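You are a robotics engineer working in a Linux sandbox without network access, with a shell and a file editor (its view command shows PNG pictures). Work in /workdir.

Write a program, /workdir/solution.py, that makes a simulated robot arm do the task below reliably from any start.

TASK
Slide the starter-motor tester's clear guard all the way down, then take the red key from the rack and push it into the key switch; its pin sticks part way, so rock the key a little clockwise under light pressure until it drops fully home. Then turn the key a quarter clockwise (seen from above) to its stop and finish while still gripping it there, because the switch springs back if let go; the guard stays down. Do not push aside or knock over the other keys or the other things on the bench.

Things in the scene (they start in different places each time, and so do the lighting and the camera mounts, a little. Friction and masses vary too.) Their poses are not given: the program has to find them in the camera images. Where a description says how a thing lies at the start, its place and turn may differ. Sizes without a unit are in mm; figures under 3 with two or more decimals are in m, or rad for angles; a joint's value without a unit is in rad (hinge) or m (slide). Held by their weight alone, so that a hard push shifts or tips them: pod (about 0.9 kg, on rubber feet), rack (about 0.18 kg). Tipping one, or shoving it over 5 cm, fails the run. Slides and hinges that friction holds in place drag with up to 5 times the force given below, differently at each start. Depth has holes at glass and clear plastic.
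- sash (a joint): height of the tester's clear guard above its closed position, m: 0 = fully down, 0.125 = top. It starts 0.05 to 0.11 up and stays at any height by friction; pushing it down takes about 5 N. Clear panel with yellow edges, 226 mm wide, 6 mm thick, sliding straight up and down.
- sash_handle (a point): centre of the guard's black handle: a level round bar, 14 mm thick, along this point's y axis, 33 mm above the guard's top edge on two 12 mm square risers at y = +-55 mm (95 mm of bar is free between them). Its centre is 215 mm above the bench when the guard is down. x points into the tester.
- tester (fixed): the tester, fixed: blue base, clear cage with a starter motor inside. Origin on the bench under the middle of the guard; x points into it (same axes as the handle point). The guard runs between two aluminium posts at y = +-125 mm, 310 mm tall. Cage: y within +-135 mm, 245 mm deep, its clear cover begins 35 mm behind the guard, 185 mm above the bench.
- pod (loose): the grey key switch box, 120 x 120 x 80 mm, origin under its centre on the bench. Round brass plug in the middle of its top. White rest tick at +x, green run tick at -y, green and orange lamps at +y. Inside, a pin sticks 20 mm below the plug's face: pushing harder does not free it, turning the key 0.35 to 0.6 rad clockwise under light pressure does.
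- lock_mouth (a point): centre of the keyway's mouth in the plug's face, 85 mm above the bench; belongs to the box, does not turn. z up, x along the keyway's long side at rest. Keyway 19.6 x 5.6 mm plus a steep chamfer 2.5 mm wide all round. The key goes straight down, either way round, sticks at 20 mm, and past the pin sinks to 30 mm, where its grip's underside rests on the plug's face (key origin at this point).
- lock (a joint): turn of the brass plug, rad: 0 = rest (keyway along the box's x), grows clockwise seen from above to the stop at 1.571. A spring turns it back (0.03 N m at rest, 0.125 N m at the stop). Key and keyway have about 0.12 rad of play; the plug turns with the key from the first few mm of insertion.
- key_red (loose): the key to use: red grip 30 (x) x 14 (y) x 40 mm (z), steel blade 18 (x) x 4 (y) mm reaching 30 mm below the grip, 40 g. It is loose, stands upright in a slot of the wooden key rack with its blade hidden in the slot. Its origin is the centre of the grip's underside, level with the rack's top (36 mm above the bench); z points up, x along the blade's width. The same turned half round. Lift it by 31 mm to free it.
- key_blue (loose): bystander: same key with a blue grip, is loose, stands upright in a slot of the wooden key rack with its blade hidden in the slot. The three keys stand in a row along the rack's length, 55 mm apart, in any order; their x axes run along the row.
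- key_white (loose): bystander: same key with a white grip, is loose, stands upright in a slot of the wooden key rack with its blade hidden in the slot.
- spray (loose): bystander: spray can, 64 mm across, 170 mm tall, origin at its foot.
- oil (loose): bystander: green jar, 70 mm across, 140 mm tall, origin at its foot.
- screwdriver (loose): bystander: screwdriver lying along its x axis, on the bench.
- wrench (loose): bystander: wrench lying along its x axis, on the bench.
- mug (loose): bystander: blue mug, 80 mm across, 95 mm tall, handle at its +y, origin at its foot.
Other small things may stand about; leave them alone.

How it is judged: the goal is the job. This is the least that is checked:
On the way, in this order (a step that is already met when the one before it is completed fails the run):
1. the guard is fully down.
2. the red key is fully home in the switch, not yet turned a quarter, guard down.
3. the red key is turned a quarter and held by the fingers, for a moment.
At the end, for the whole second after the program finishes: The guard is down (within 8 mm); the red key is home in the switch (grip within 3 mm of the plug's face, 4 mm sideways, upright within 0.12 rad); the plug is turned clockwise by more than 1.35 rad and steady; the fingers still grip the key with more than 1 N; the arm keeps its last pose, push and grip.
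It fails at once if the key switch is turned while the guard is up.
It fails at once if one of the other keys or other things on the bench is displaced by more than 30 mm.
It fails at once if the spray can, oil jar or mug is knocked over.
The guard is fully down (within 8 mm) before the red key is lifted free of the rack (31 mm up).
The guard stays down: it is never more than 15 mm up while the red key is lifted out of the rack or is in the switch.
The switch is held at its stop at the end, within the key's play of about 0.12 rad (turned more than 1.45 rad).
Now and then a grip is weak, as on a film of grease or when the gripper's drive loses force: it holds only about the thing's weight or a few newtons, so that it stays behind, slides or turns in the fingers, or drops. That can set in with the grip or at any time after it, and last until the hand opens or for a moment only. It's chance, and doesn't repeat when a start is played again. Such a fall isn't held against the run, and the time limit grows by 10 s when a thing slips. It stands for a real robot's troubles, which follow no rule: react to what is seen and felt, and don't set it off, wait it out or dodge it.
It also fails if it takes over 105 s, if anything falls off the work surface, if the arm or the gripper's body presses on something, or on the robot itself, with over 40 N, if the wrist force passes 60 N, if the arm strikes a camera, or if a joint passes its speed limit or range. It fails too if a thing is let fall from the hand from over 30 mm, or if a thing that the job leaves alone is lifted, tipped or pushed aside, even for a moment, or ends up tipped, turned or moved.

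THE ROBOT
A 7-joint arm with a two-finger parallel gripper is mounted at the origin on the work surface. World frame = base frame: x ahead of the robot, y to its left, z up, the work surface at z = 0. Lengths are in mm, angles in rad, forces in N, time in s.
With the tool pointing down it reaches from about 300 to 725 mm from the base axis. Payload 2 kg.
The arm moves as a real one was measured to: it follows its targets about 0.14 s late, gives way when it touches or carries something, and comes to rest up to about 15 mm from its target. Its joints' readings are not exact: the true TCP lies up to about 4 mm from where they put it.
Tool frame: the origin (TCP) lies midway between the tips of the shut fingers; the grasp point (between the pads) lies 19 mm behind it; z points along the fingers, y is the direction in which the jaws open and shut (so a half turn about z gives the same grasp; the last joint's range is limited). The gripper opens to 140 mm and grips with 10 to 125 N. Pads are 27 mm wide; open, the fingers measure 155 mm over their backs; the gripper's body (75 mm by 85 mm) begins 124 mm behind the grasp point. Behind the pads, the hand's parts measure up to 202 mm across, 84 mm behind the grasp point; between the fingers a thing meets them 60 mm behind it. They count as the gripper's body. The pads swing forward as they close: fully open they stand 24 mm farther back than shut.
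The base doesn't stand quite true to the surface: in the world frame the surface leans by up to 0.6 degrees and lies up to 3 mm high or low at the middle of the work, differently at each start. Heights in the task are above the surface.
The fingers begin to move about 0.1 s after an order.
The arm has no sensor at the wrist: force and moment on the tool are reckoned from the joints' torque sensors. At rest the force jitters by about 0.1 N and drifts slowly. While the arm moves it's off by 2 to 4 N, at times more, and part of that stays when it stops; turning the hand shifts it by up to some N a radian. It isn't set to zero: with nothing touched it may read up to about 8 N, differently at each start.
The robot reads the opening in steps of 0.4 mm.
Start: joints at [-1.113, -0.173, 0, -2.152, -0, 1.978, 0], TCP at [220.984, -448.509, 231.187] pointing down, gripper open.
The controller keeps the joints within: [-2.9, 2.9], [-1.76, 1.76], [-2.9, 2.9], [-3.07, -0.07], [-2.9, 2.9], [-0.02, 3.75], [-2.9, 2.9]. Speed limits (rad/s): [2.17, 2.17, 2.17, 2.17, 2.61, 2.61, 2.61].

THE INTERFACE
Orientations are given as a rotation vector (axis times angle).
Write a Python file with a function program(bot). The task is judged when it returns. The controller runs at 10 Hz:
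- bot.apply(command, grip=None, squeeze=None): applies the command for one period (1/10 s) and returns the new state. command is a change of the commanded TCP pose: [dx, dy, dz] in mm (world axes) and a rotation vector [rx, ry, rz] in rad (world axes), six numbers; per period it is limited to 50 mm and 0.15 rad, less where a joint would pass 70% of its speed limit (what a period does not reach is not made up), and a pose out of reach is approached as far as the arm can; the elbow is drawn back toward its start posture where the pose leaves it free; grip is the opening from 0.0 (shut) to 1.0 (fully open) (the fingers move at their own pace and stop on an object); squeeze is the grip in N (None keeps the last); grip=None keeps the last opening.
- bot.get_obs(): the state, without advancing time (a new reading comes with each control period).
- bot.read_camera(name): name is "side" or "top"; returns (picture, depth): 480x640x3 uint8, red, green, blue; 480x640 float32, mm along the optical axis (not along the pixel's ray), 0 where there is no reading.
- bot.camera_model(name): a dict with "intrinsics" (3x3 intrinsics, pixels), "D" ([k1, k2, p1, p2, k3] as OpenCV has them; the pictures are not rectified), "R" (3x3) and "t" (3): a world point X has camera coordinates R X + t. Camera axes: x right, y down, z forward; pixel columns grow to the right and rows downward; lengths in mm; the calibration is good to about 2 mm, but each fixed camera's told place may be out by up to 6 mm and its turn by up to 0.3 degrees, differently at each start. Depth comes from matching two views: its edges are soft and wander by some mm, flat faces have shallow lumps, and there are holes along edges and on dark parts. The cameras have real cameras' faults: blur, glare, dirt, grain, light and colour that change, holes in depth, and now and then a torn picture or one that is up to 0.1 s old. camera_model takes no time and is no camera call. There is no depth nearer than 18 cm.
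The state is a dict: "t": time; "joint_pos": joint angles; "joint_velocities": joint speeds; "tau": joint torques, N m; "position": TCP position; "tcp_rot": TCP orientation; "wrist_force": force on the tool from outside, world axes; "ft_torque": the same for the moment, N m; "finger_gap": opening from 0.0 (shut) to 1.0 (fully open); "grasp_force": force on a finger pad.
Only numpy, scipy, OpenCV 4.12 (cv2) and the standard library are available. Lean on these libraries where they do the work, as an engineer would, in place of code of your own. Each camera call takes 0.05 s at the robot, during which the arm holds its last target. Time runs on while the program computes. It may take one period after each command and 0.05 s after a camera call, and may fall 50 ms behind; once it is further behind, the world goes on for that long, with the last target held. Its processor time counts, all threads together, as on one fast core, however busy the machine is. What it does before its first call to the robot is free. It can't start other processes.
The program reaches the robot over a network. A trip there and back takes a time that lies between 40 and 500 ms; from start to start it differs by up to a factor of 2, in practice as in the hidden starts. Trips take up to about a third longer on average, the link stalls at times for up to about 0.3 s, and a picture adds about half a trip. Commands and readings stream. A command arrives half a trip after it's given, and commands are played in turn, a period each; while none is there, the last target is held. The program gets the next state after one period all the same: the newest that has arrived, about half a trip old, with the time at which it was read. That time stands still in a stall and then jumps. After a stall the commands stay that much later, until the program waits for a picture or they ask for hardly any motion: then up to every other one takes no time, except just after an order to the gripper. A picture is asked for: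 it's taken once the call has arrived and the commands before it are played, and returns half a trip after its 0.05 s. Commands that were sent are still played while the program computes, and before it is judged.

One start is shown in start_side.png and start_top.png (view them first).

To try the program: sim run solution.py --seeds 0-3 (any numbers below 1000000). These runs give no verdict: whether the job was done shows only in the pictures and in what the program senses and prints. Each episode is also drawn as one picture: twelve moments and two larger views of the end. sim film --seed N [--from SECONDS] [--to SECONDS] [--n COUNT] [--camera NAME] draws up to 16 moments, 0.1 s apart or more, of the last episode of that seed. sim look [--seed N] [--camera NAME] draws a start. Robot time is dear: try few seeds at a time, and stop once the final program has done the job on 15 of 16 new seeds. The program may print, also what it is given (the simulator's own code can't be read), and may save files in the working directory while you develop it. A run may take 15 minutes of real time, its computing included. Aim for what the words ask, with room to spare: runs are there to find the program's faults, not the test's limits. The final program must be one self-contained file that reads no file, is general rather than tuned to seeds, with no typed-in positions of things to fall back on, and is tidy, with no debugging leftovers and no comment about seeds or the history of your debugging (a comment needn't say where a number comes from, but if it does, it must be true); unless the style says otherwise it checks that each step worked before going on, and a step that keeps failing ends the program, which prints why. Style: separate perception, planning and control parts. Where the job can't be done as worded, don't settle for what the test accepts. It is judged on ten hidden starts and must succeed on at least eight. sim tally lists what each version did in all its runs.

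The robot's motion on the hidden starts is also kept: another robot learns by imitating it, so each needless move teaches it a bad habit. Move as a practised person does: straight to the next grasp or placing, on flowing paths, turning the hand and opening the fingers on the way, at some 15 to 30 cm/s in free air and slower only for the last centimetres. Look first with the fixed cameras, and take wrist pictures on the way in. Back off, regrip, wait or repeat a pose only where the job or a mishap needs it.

View /workdir/start_side.png

View /workdir/start_top.png

```bash
cd /workdir; ls -la; sim --help; sim run --help; sim look --help; sim film --help; nproc; python3 -V; python3 -c "import matplotlib"
```

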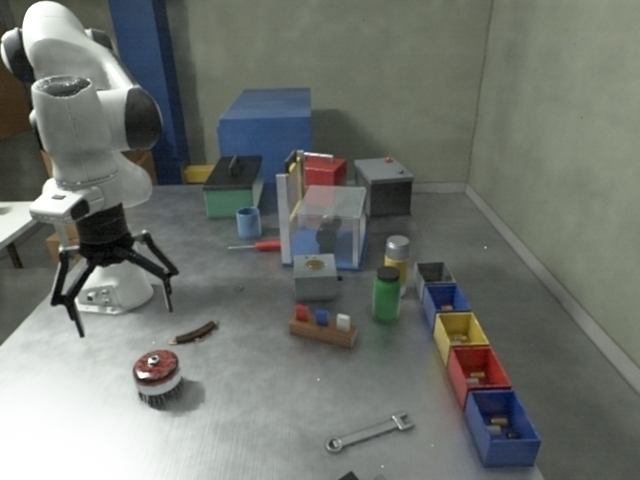

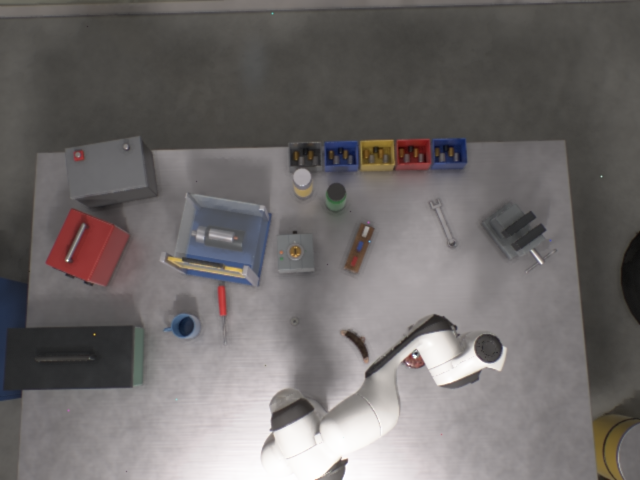

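```text
total 600
drwxr-xr-x  3 agent agent   4096 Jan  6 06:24 .
drwxr-xr-x 23 root  root    4096 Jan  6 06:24 ..
drwxr-xr-x  2 agent agent   4096 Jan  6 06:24 pics
-rw-r--r--  1 agent agent 326448 Jan  1  1970 start_side.png
-rw-r--r--  1 agent agent 272766 Jan  1  1970 start_top.png
usage: sim [-h] {run,look,film,tally} ...

positional arguments:
  {run,look,film,tally}

options:
  -h, --help            show this help message and exit
usage: sim run [-h] [--seeds SEEDS] [--film] program

positional arguments:
  program

options:
  -h, --help     show this help message and exit
  --seeds SEEDS
  --film
usage: sim look [-h] [--seed SEED] [--camera CAMERA]

options:
  -h, --help       show this help message and exit
  --seed SEED
  --camera CAMERA
usage: sim film [-h] [--seed SEED] [--from START] [--to STOP] [--n N]
                [--camera CAMERA]

options:
  -h, --help       show this help message and exit
  --seed SEED
  --from START
  --to STOP
  --n N
  --camera CAMERA
4
Python 3.13.15
Traceback (most recent call last):
  File "<string>", line 1, in <module>
    import matplotlib
ModuleNotFoundError: No module named 'matplotlib'
```

```bash
cd /workdir; mkdir -p data; cat > grab.py <<'E'
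import numpy as np, pickle, time, os
def program(bot):
    o=bot.get_obs(); print(o)
    d={'obs':o}
    for c in ('top','side'):
        d[c+'_m']=bot.camera_model(c)
        d[c]=[bot.read_camera(c) for _ in range(4)]
        print(bot.get_obs()['t'], d[c+'_m'])
    try: print(bot.camera_model('wrist'))
    except Exception as e: print('ERR',e)
    n=len(os.listdir('data'))
    pickle.dump(d,open('data/g%d_%d.pkl'%(n,os.getpid()),'wb'))
E
time sim run grab.py --seeds 0-1; ls data pics; sim tally
```

```text
seed 0: ran (4.74 s)
  peaks (forces smoothed over 0.04 s; joint_speed as a share of its limit): {'wrist_N': 0.06, 'joint_speed': 0.0}
  printed:
    {'t': 0.0, 'joint_pos': array([-1.11300218e+00, -1.73906380e-01,  1.92398340e-05, -2.15192227e+00,
           -2.00070767e-07,  1.97826881e+00,  4.11183730e-06]), 'joint_velocities': array([-0.00075683, -0.00045221, -0.00073259,  0.000157  ,  0.00023447,
            0.00101564,  0.00056709]), 'tau': array([ -1.97583257, -27.6566083 ,  -2.11617524,  26.66026294,
             0.08777379,   3.43148646,   0.09217244]), 'position': array([ 220.96681428, -448.45687515,  231.33232408]), 'tcp_rot': array([ 2.66744940e+00, -1.65935526e+00,  3.34414833e-04]), 'wrist_force': array([ 2.59740663,  2.85240682, -4.64128121]), 'ft_torque': array([ 0.43961561, -0.22768759,  0.10388471]), 'grasp_force': 0.0, 'finger_gap': 0.9986571428571427}
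    1.575 {'intrinsics': array([[613.22666667,   0.        , 313.91333333],
           [  0.        , 613.08      , 242.42      ],
           [  0.        ,   0.        ,   1.        ]]), 'D': array([0., 0., 0., 0., 0.]), 'R': array([[-0.0073079 , -0.99995897, -0.00535309],
           [-0.98571491,  0.00810438, -0.16822733],
           [ 0.16826381,  0.00404723, -0.98573369]]), 't': array([ -57.61462466,  584.7675445 , 2042.75899251])}
    3.2917 {'intrinsics': array([[438.34666667,   0.        , 319.5       ],
           [  0.        , 438.34666667, 239.5       ],
           [  0.        ,   0.        ,   1.        ]]), 'D': array([-0.05,  0.06,  0.  ,  0.  ,  0.  ]), 'R': array([[ 0.99990466,  0.01094261,  0.00842164],
           [ 0.01245597, -0.45158005, -0.89214366],
           [-0.00595933,  0.89216351, -0.45167329]]), 't': array([-562.31768736,  143.19534001, 1287.80526305])}
    ERR cameras: side, top
seed 1: ran (3.81 s)
  peaks (forces smoothed over 0.04 s; joint_speed as a share of its limit): {'wrist_N': 0.09, 'joint_speed': 0.0}
  printed:
    {'t': 0.0, 'joint_pos': array([-1.11299958e+00, -1.73904540e-01,  4.13758695e-07, -2.15192475e+00,
            5.33698805e-07,  1.97827672e+00, -1.14488504e-06]), 'joint_velocities': array([-0.00072201, -0.000427  ,  0.00109475,  0.00047857,  0.00048317,
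            0.00156129,  0.00052664]), 'tau': array([  1.27304919, -26.43328982,   1.20234011,  23.81031187,
             0.77759388,   2.28338716,  -0.089627  ]), 'position': array([ 220.96082731, -448.46152795,  231.33092624]), 'tcp_rot': array([ 2.66744152e+00, -1.65937065e+00,  3.42458810e-04]), 'wrist_force': array([-0.166405  , -4.24493702, -1.23798081]), 'ft_torque': array([-0.00313716,  0.00728795, -0.06669872]), 'grasp_force': 0.0, 'finger_gap': 0.9986571428571427}
    1.2 {'intrinsics': array([[613.22666667,   0.        , 313.91333333],
           [  0.        , 613.08      , 242.42      ],
           [  0.        ,   0.        ,   1.        ]]), 'D': array([0., 0., 0., 0., 0.]), 'R': array([[-0.01994223, -0.99978689, -0.00533638],
           [-0.98611302,  0.02054911, -0.16479939],
           [ 0.16487393,  0.00197581, -0.98631267]]), 't': array([ -31.10613004,  581.26346127, 2065.3216878 ])}
    2.425 {'intrinsics': array([[438.34666667,   0.        , 319.5       ],
           [  0.        , 438.34666667, 239.5       ],
           [  0.        ,   0.        ,   1.        ]]), 'D': array([-0.05,  0.06,  0.  ,  0.  ,  0.  ]), 'R': array([[ 0.99943459, -0.00518774, -0.03322042],
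           [-0.03176091, -0.46990772, -0.88214397],
           [-0.0110342 ,  0.8827003 , -0.4698068 ]]), 't': array([-554.51822035,  166.01778902, 1285.29560198])}
    ERR cameras: side, top
2 run
data:
g0_878.pkl
g1_877.pkl

pics:
version 1, grab.py: 2 runs, on seeds 0-1; peak wrist force 0 N, highest fall 0 mm, largest shift of a thing to be left alone 0 mm
The program as it stands hasn't run.

real	0m6.841s
user	0m0.018s
sys	0m0.004s
```

```bash
cd /workdir; cat > grab.py <<'E'
import numpy as np, pickle, time, os
def program(bot):
    o=bot.get_obs()
    d={'obs':o}
    for c in ('top','side'):
        d[c+'_m']=bot.camera_model(c)
        d[c]=[bot.read_camera(c) for _ in range(3)]
    n='data/g_%d.pkl'%(abs(d['top_m']['t'][0])*1e4)
    print(n,bot.get_obs()['t'])
    pickle.dump(d,open(n,'wb'))
E
mv data/g0* data/s0.pkl; mv data/g1* data/s1.pkl
sim run grab.py --seeds 2-11 > log; cat log | awk '/^seed/{s=$2; sub(":","",s)} /data\//{print "mv "$1" data/s"s".pkl"; print "echo "$2}' | sh; ls data
cat > v.py <<'E'
import pickle,cv2,numpy as np
for c in('top','side'):
    ims=[]
    for s in range(12):
        d=pickle.load(open(f'data/s{s}.pkl','rb'))
        im=d[c][0][0]
        im=im[120:400,120:520] if c=='top' else im[110:390,140:540]
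        ims.append(im)
    g=np.vstack([np.hstack(ims[i*4:i*4+4]) for i in range(3)])
    cv2.imwrite(f'pics/all_{c}.png',g[...,::-1])
E
python3 v.py
```

View /workdir/pics/all_top.png

View /workdir/pics/all_side.png

```text
2.0667
1.7917
1.6917
2.4667
2.05
2.8583
2.2
1.8333
2.5417
2.6167
s0.pkl
s1.pkl
s10.pkl
s11.pkl
s2.pkl
s3.pkl
s4.pkl
s5.pkl
s6.pkl
s7.pkl
s8.pkl
s9.pkl
```

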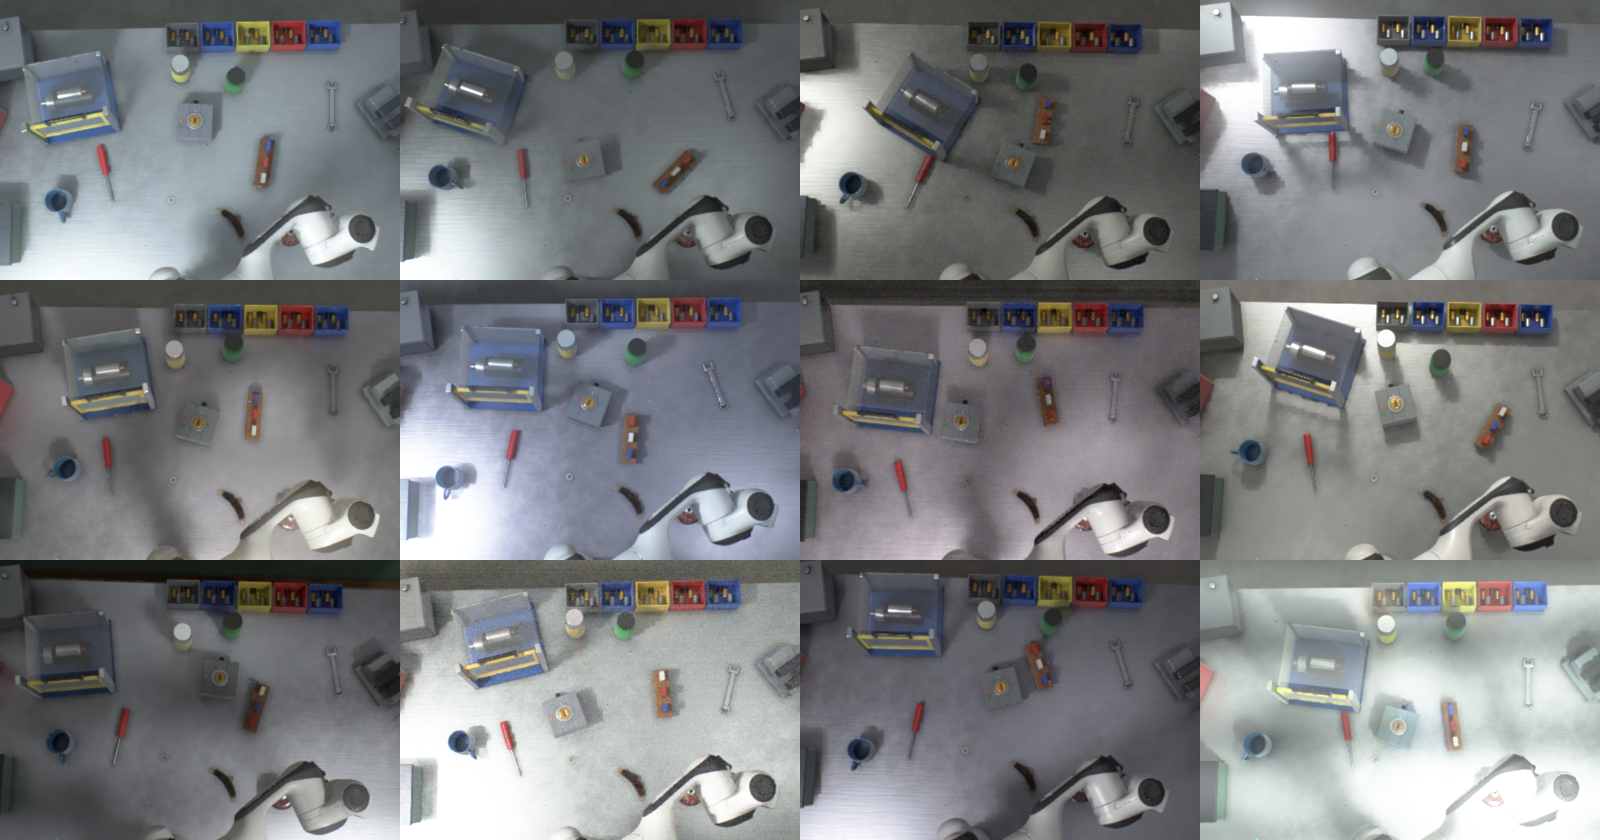

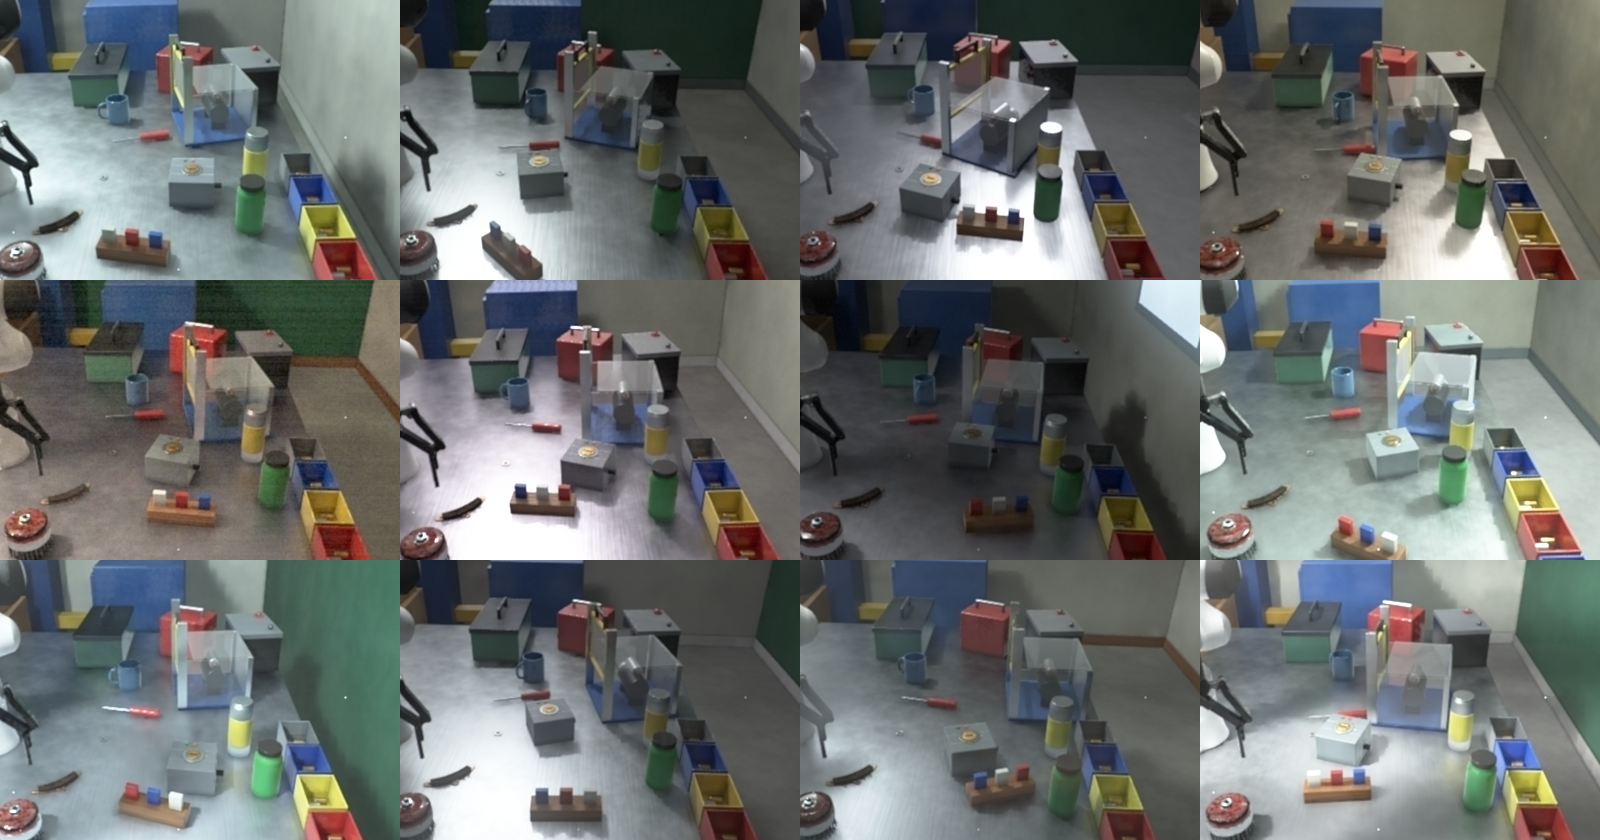

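```bash
cd /workdir; cat > lib.py <<'E'
import pickle,cv2,numpy as np
def load(s): return pickle.load(open(f'data/s{s}.pkl','rb'))
def cloud(m,dep):
    v,u=np.mgrid[:480,:640]
    n=cv2.undistortPoints(np.c_[u.ravel(),v.ravel()].astype(float)[:,None],m['intrinsics'],m['D'])[:,0]
    P=np.c_[n,np.ones(len(n))]*dep.ravel()[:,None]
    return ((P-m['t'])@m['R']).reshape(480,640,3)
def proj(m,X):
    X=np.asarray(X,float).reshape(-1,3)
    return cv2.projectPoints(X,cv2.Rodrigues(m['R'])[0],m['t'],m['intrinsics'],m['D'])[0][:,0]
E
cat > v.py <<'E'
from lib import *
for c in('top','side'):
    rows=[]
    for s in (0,4,9):
        d=load(s)
        im,dep=d[c][0]
        z=cloud(d[c+'_m'],dep)[...,2]
        h=cv2.applyColorMap(np.clip((z+20)/250*255,0,255).astype(np.uint8),cv2.COLORMAP_TURBO); h[dep==0]=0
        r=(slice(150,330),slice(130,410)) if c=='top' else (slice(140,380),slice(220,440))
        f=3 if c=='top' else 2.3
        rows.append(cv2.resize(np.hstack([im[...,::-1][r],h[r]]),None,fx=f,fy=f,interpolation=cv2.INTER_CUBIC))
        print(c,s,-d[c+'_m']['R'].T@d[c+'_m']['t'], np.std((d[c][0][1]-d[c][1][1])[300:330,290:320]), np.std(z[300:330,290:320]),np.median(z[300:330,290:320]))
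    cv2.imwrite(f'pics/d_{c}.png',np.vstack(rows))
E
python3 v.py
```

View /workdir/pics/d_top.png

View /workdir/pics/d_side.png

```text
top 0 [ 232.05343624  -47.12462016 2132.67882011] 200.60695 158.78987161487362 -0.6138184645733773
top 4 [ 228.00144886  -57.62865981 2138.41949392] 201.0788 142.18224461300986 3.7285376628381304
top 9 [ 239.12282449  -41.36117047 2136.1603128 ] 212.49083 173.77633066735254 2.763983970566458
side 0 [  573.65977134 -1059.39447103   731.87086904] 112.21984 60.73005062287457 -3.0255233863240534
side 4 [  587.63764104 -1085.61642119   750.76080533] 280.85226 191.10212923562307 24.79411031035339
side 9 [  586.12901164 -1054.94689184   742.48135474] 112.490005 60.4342165567096 0.3176280240582796
```

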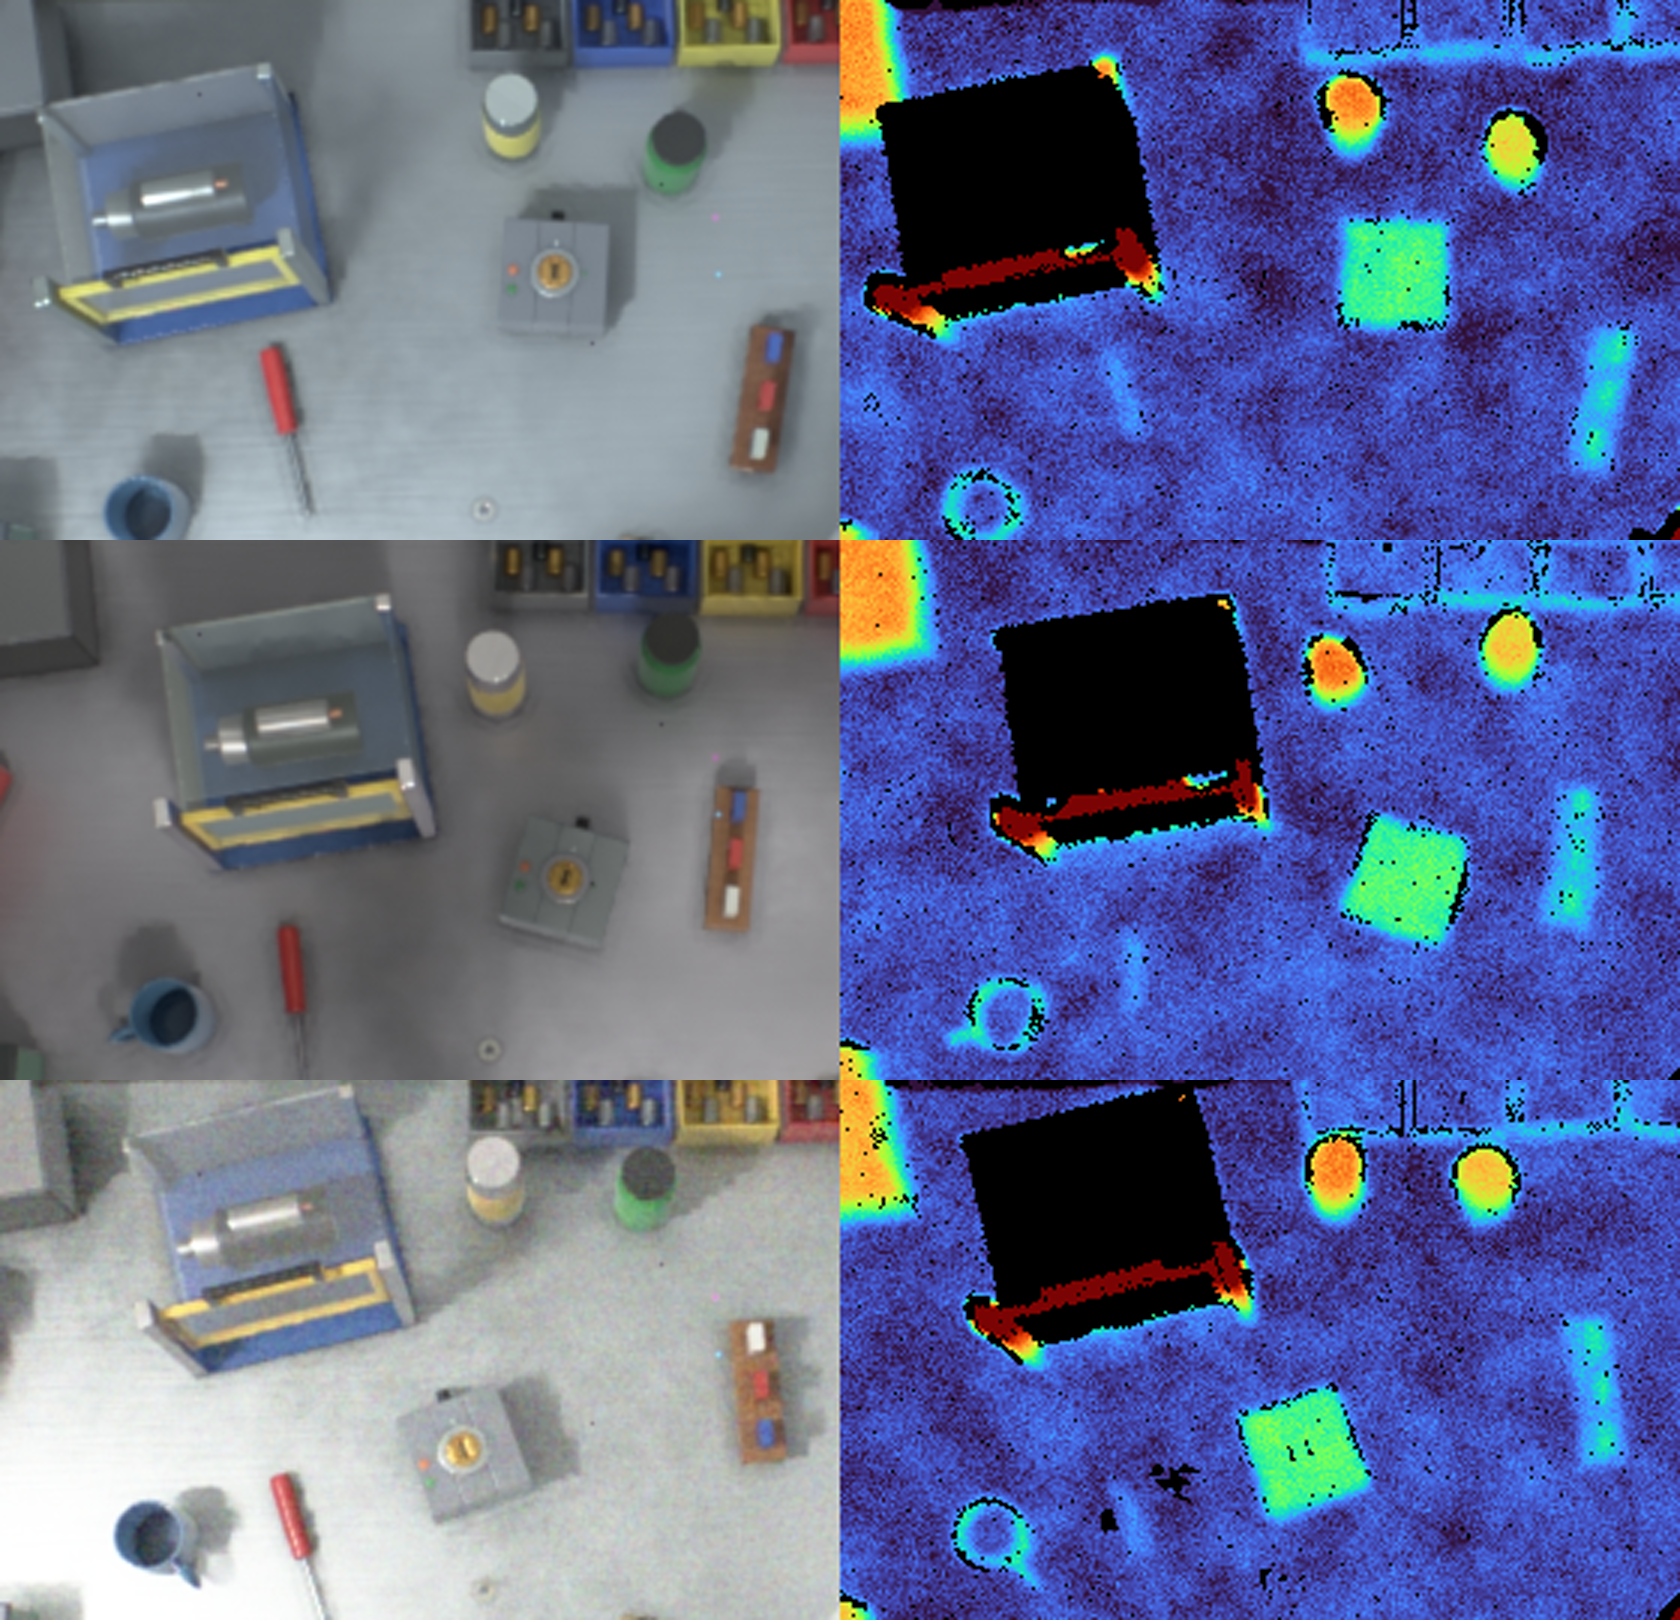

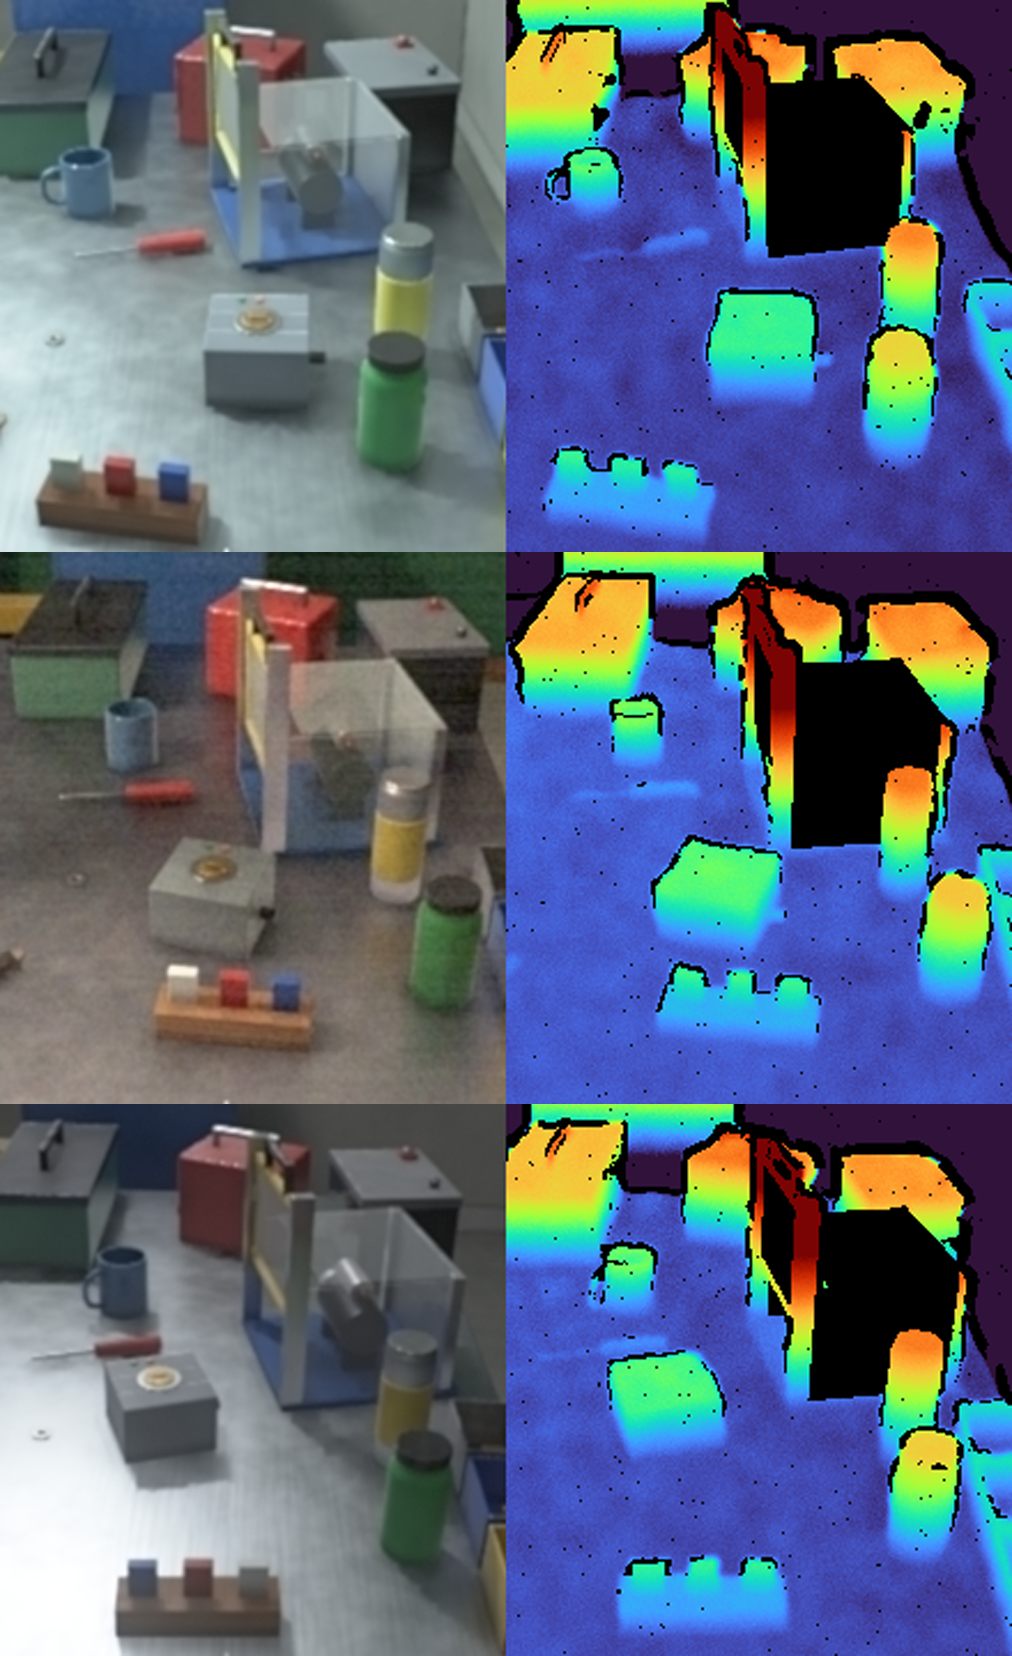

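```bash
cd /workdir; cat > v.py <<'E'
from lib import *
from scipy import ndimage as ni
def ortho(m,im,c,z,half,res):
    g=np.arange(-half,half,res)
    X,Y=np.meshgrid(-g,-g,indexing='ij')
    P=np.stack([X+c[0],Y+c[1],X*0+z],-1)
    uv=proj(m,P).reshape(len(g),len(g),2).astype(np.float32)
    return cv2.remap(im,uv[...,0],uv[...,1],cv2.INTER_CUBIC)
T=[];S=[]
for s in range(12):
    d=load(s); m=d['top_m']
    dep=np.median([f[1] for f in d['top']],0); im=np.median([f[0] for f in d['top']],0).astype(np.uint8)
    P=cloud(m,dep); z=P[...,2]
    k=(z>55)&(z<105)&(P[...,0]>350)&(P[...,0]<750)&(abs(P[...,1])<250)
    k=ni.binary_opening(k,np.ones((15,15)))
    l,n=ni.label(k); i=np.argmax(np.bincount(l.ravel())[1:])+1
    c=P[l==i].mean(0); print(s,c.round())
    def crop(cam,c,h=40):
        im=np.median([f[0] for f in d[cam]],0).astype(np.uint8)
        u,v=proj(d[cam+'_m'],c)[0].astype(int)
        x=im[v-h:v+h,u-h:u+h].astype(float); x=np.clip(x*230/np.percentile(x,99.5),0,255).astype(np.uint8)
        return cv2.resize(x,(400,400),interpolation=cv2.INTER_CUBIC)
    T.append(crop('top',c,28));S.append(crop('side',c-[0,0,20],36))
for n,ims in(('t',T),('s',S)):
    cv2.imwrite(f'pics/pod_{n}.png',np.vstack([np.hstack(ims[i*4:i*4+4]) for i in range(3)])[...,::-1])
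d=load(0); im,dep=d['side'][0]
P=cloud(d['side_m'],dep); h=cv2.applyColorMap(np.clip((P[...,1]+600)/300*255,0,255).astype(np.uint8),cv2.COLORMAP_TURBO); h[dep==0]=0
r=(slice(150,370),slice(10,210))
cv2.imwrite('pics/hand.png',cv2.resize(np.hstack([im[...,::-1][r],h[r]]),None,fx=4,fy=4,interpolation=cv2.INTER_CUBIC))
E
python3 v.py
```

View /workdir/pics/pod_t.png

View /workdir/pics/pod_s.png

View /workdir/pics/hand.png

```text
0 [581. -46.  77.]
1 [453. -31.  85.]
2 [ 445. -129.   79.]
3 [522. -52.  72.]
4 [506. -59.  80.]
5 [566. -46.  75.]
6 [518.  44.  75.]
7 [573. -43.  82.]
8 [ 588. -151.   80.]
Traceback (most recent call last):
  File "/workdir/v.py", line 16, in <module>
    l,n=ni.label(k); i=np.argmax(np.bincount(l.ravel())[1:])+1
                       ~~~~~~~~~^^^^^^^^^^^^^^^^^^^^^^^^^^^^
ValueError: attempt to get argmax of an empty sequence
```

```text
The path /workdir/pics/pod_t.png does not exist. Please provide a valid path.
```

```text
The path /workdir/pics/pod_s.png does not exist. Please provide a valid path.
```

```text
The path /workdir/pics/hand.png does not exist. Please provide a valid path.
```

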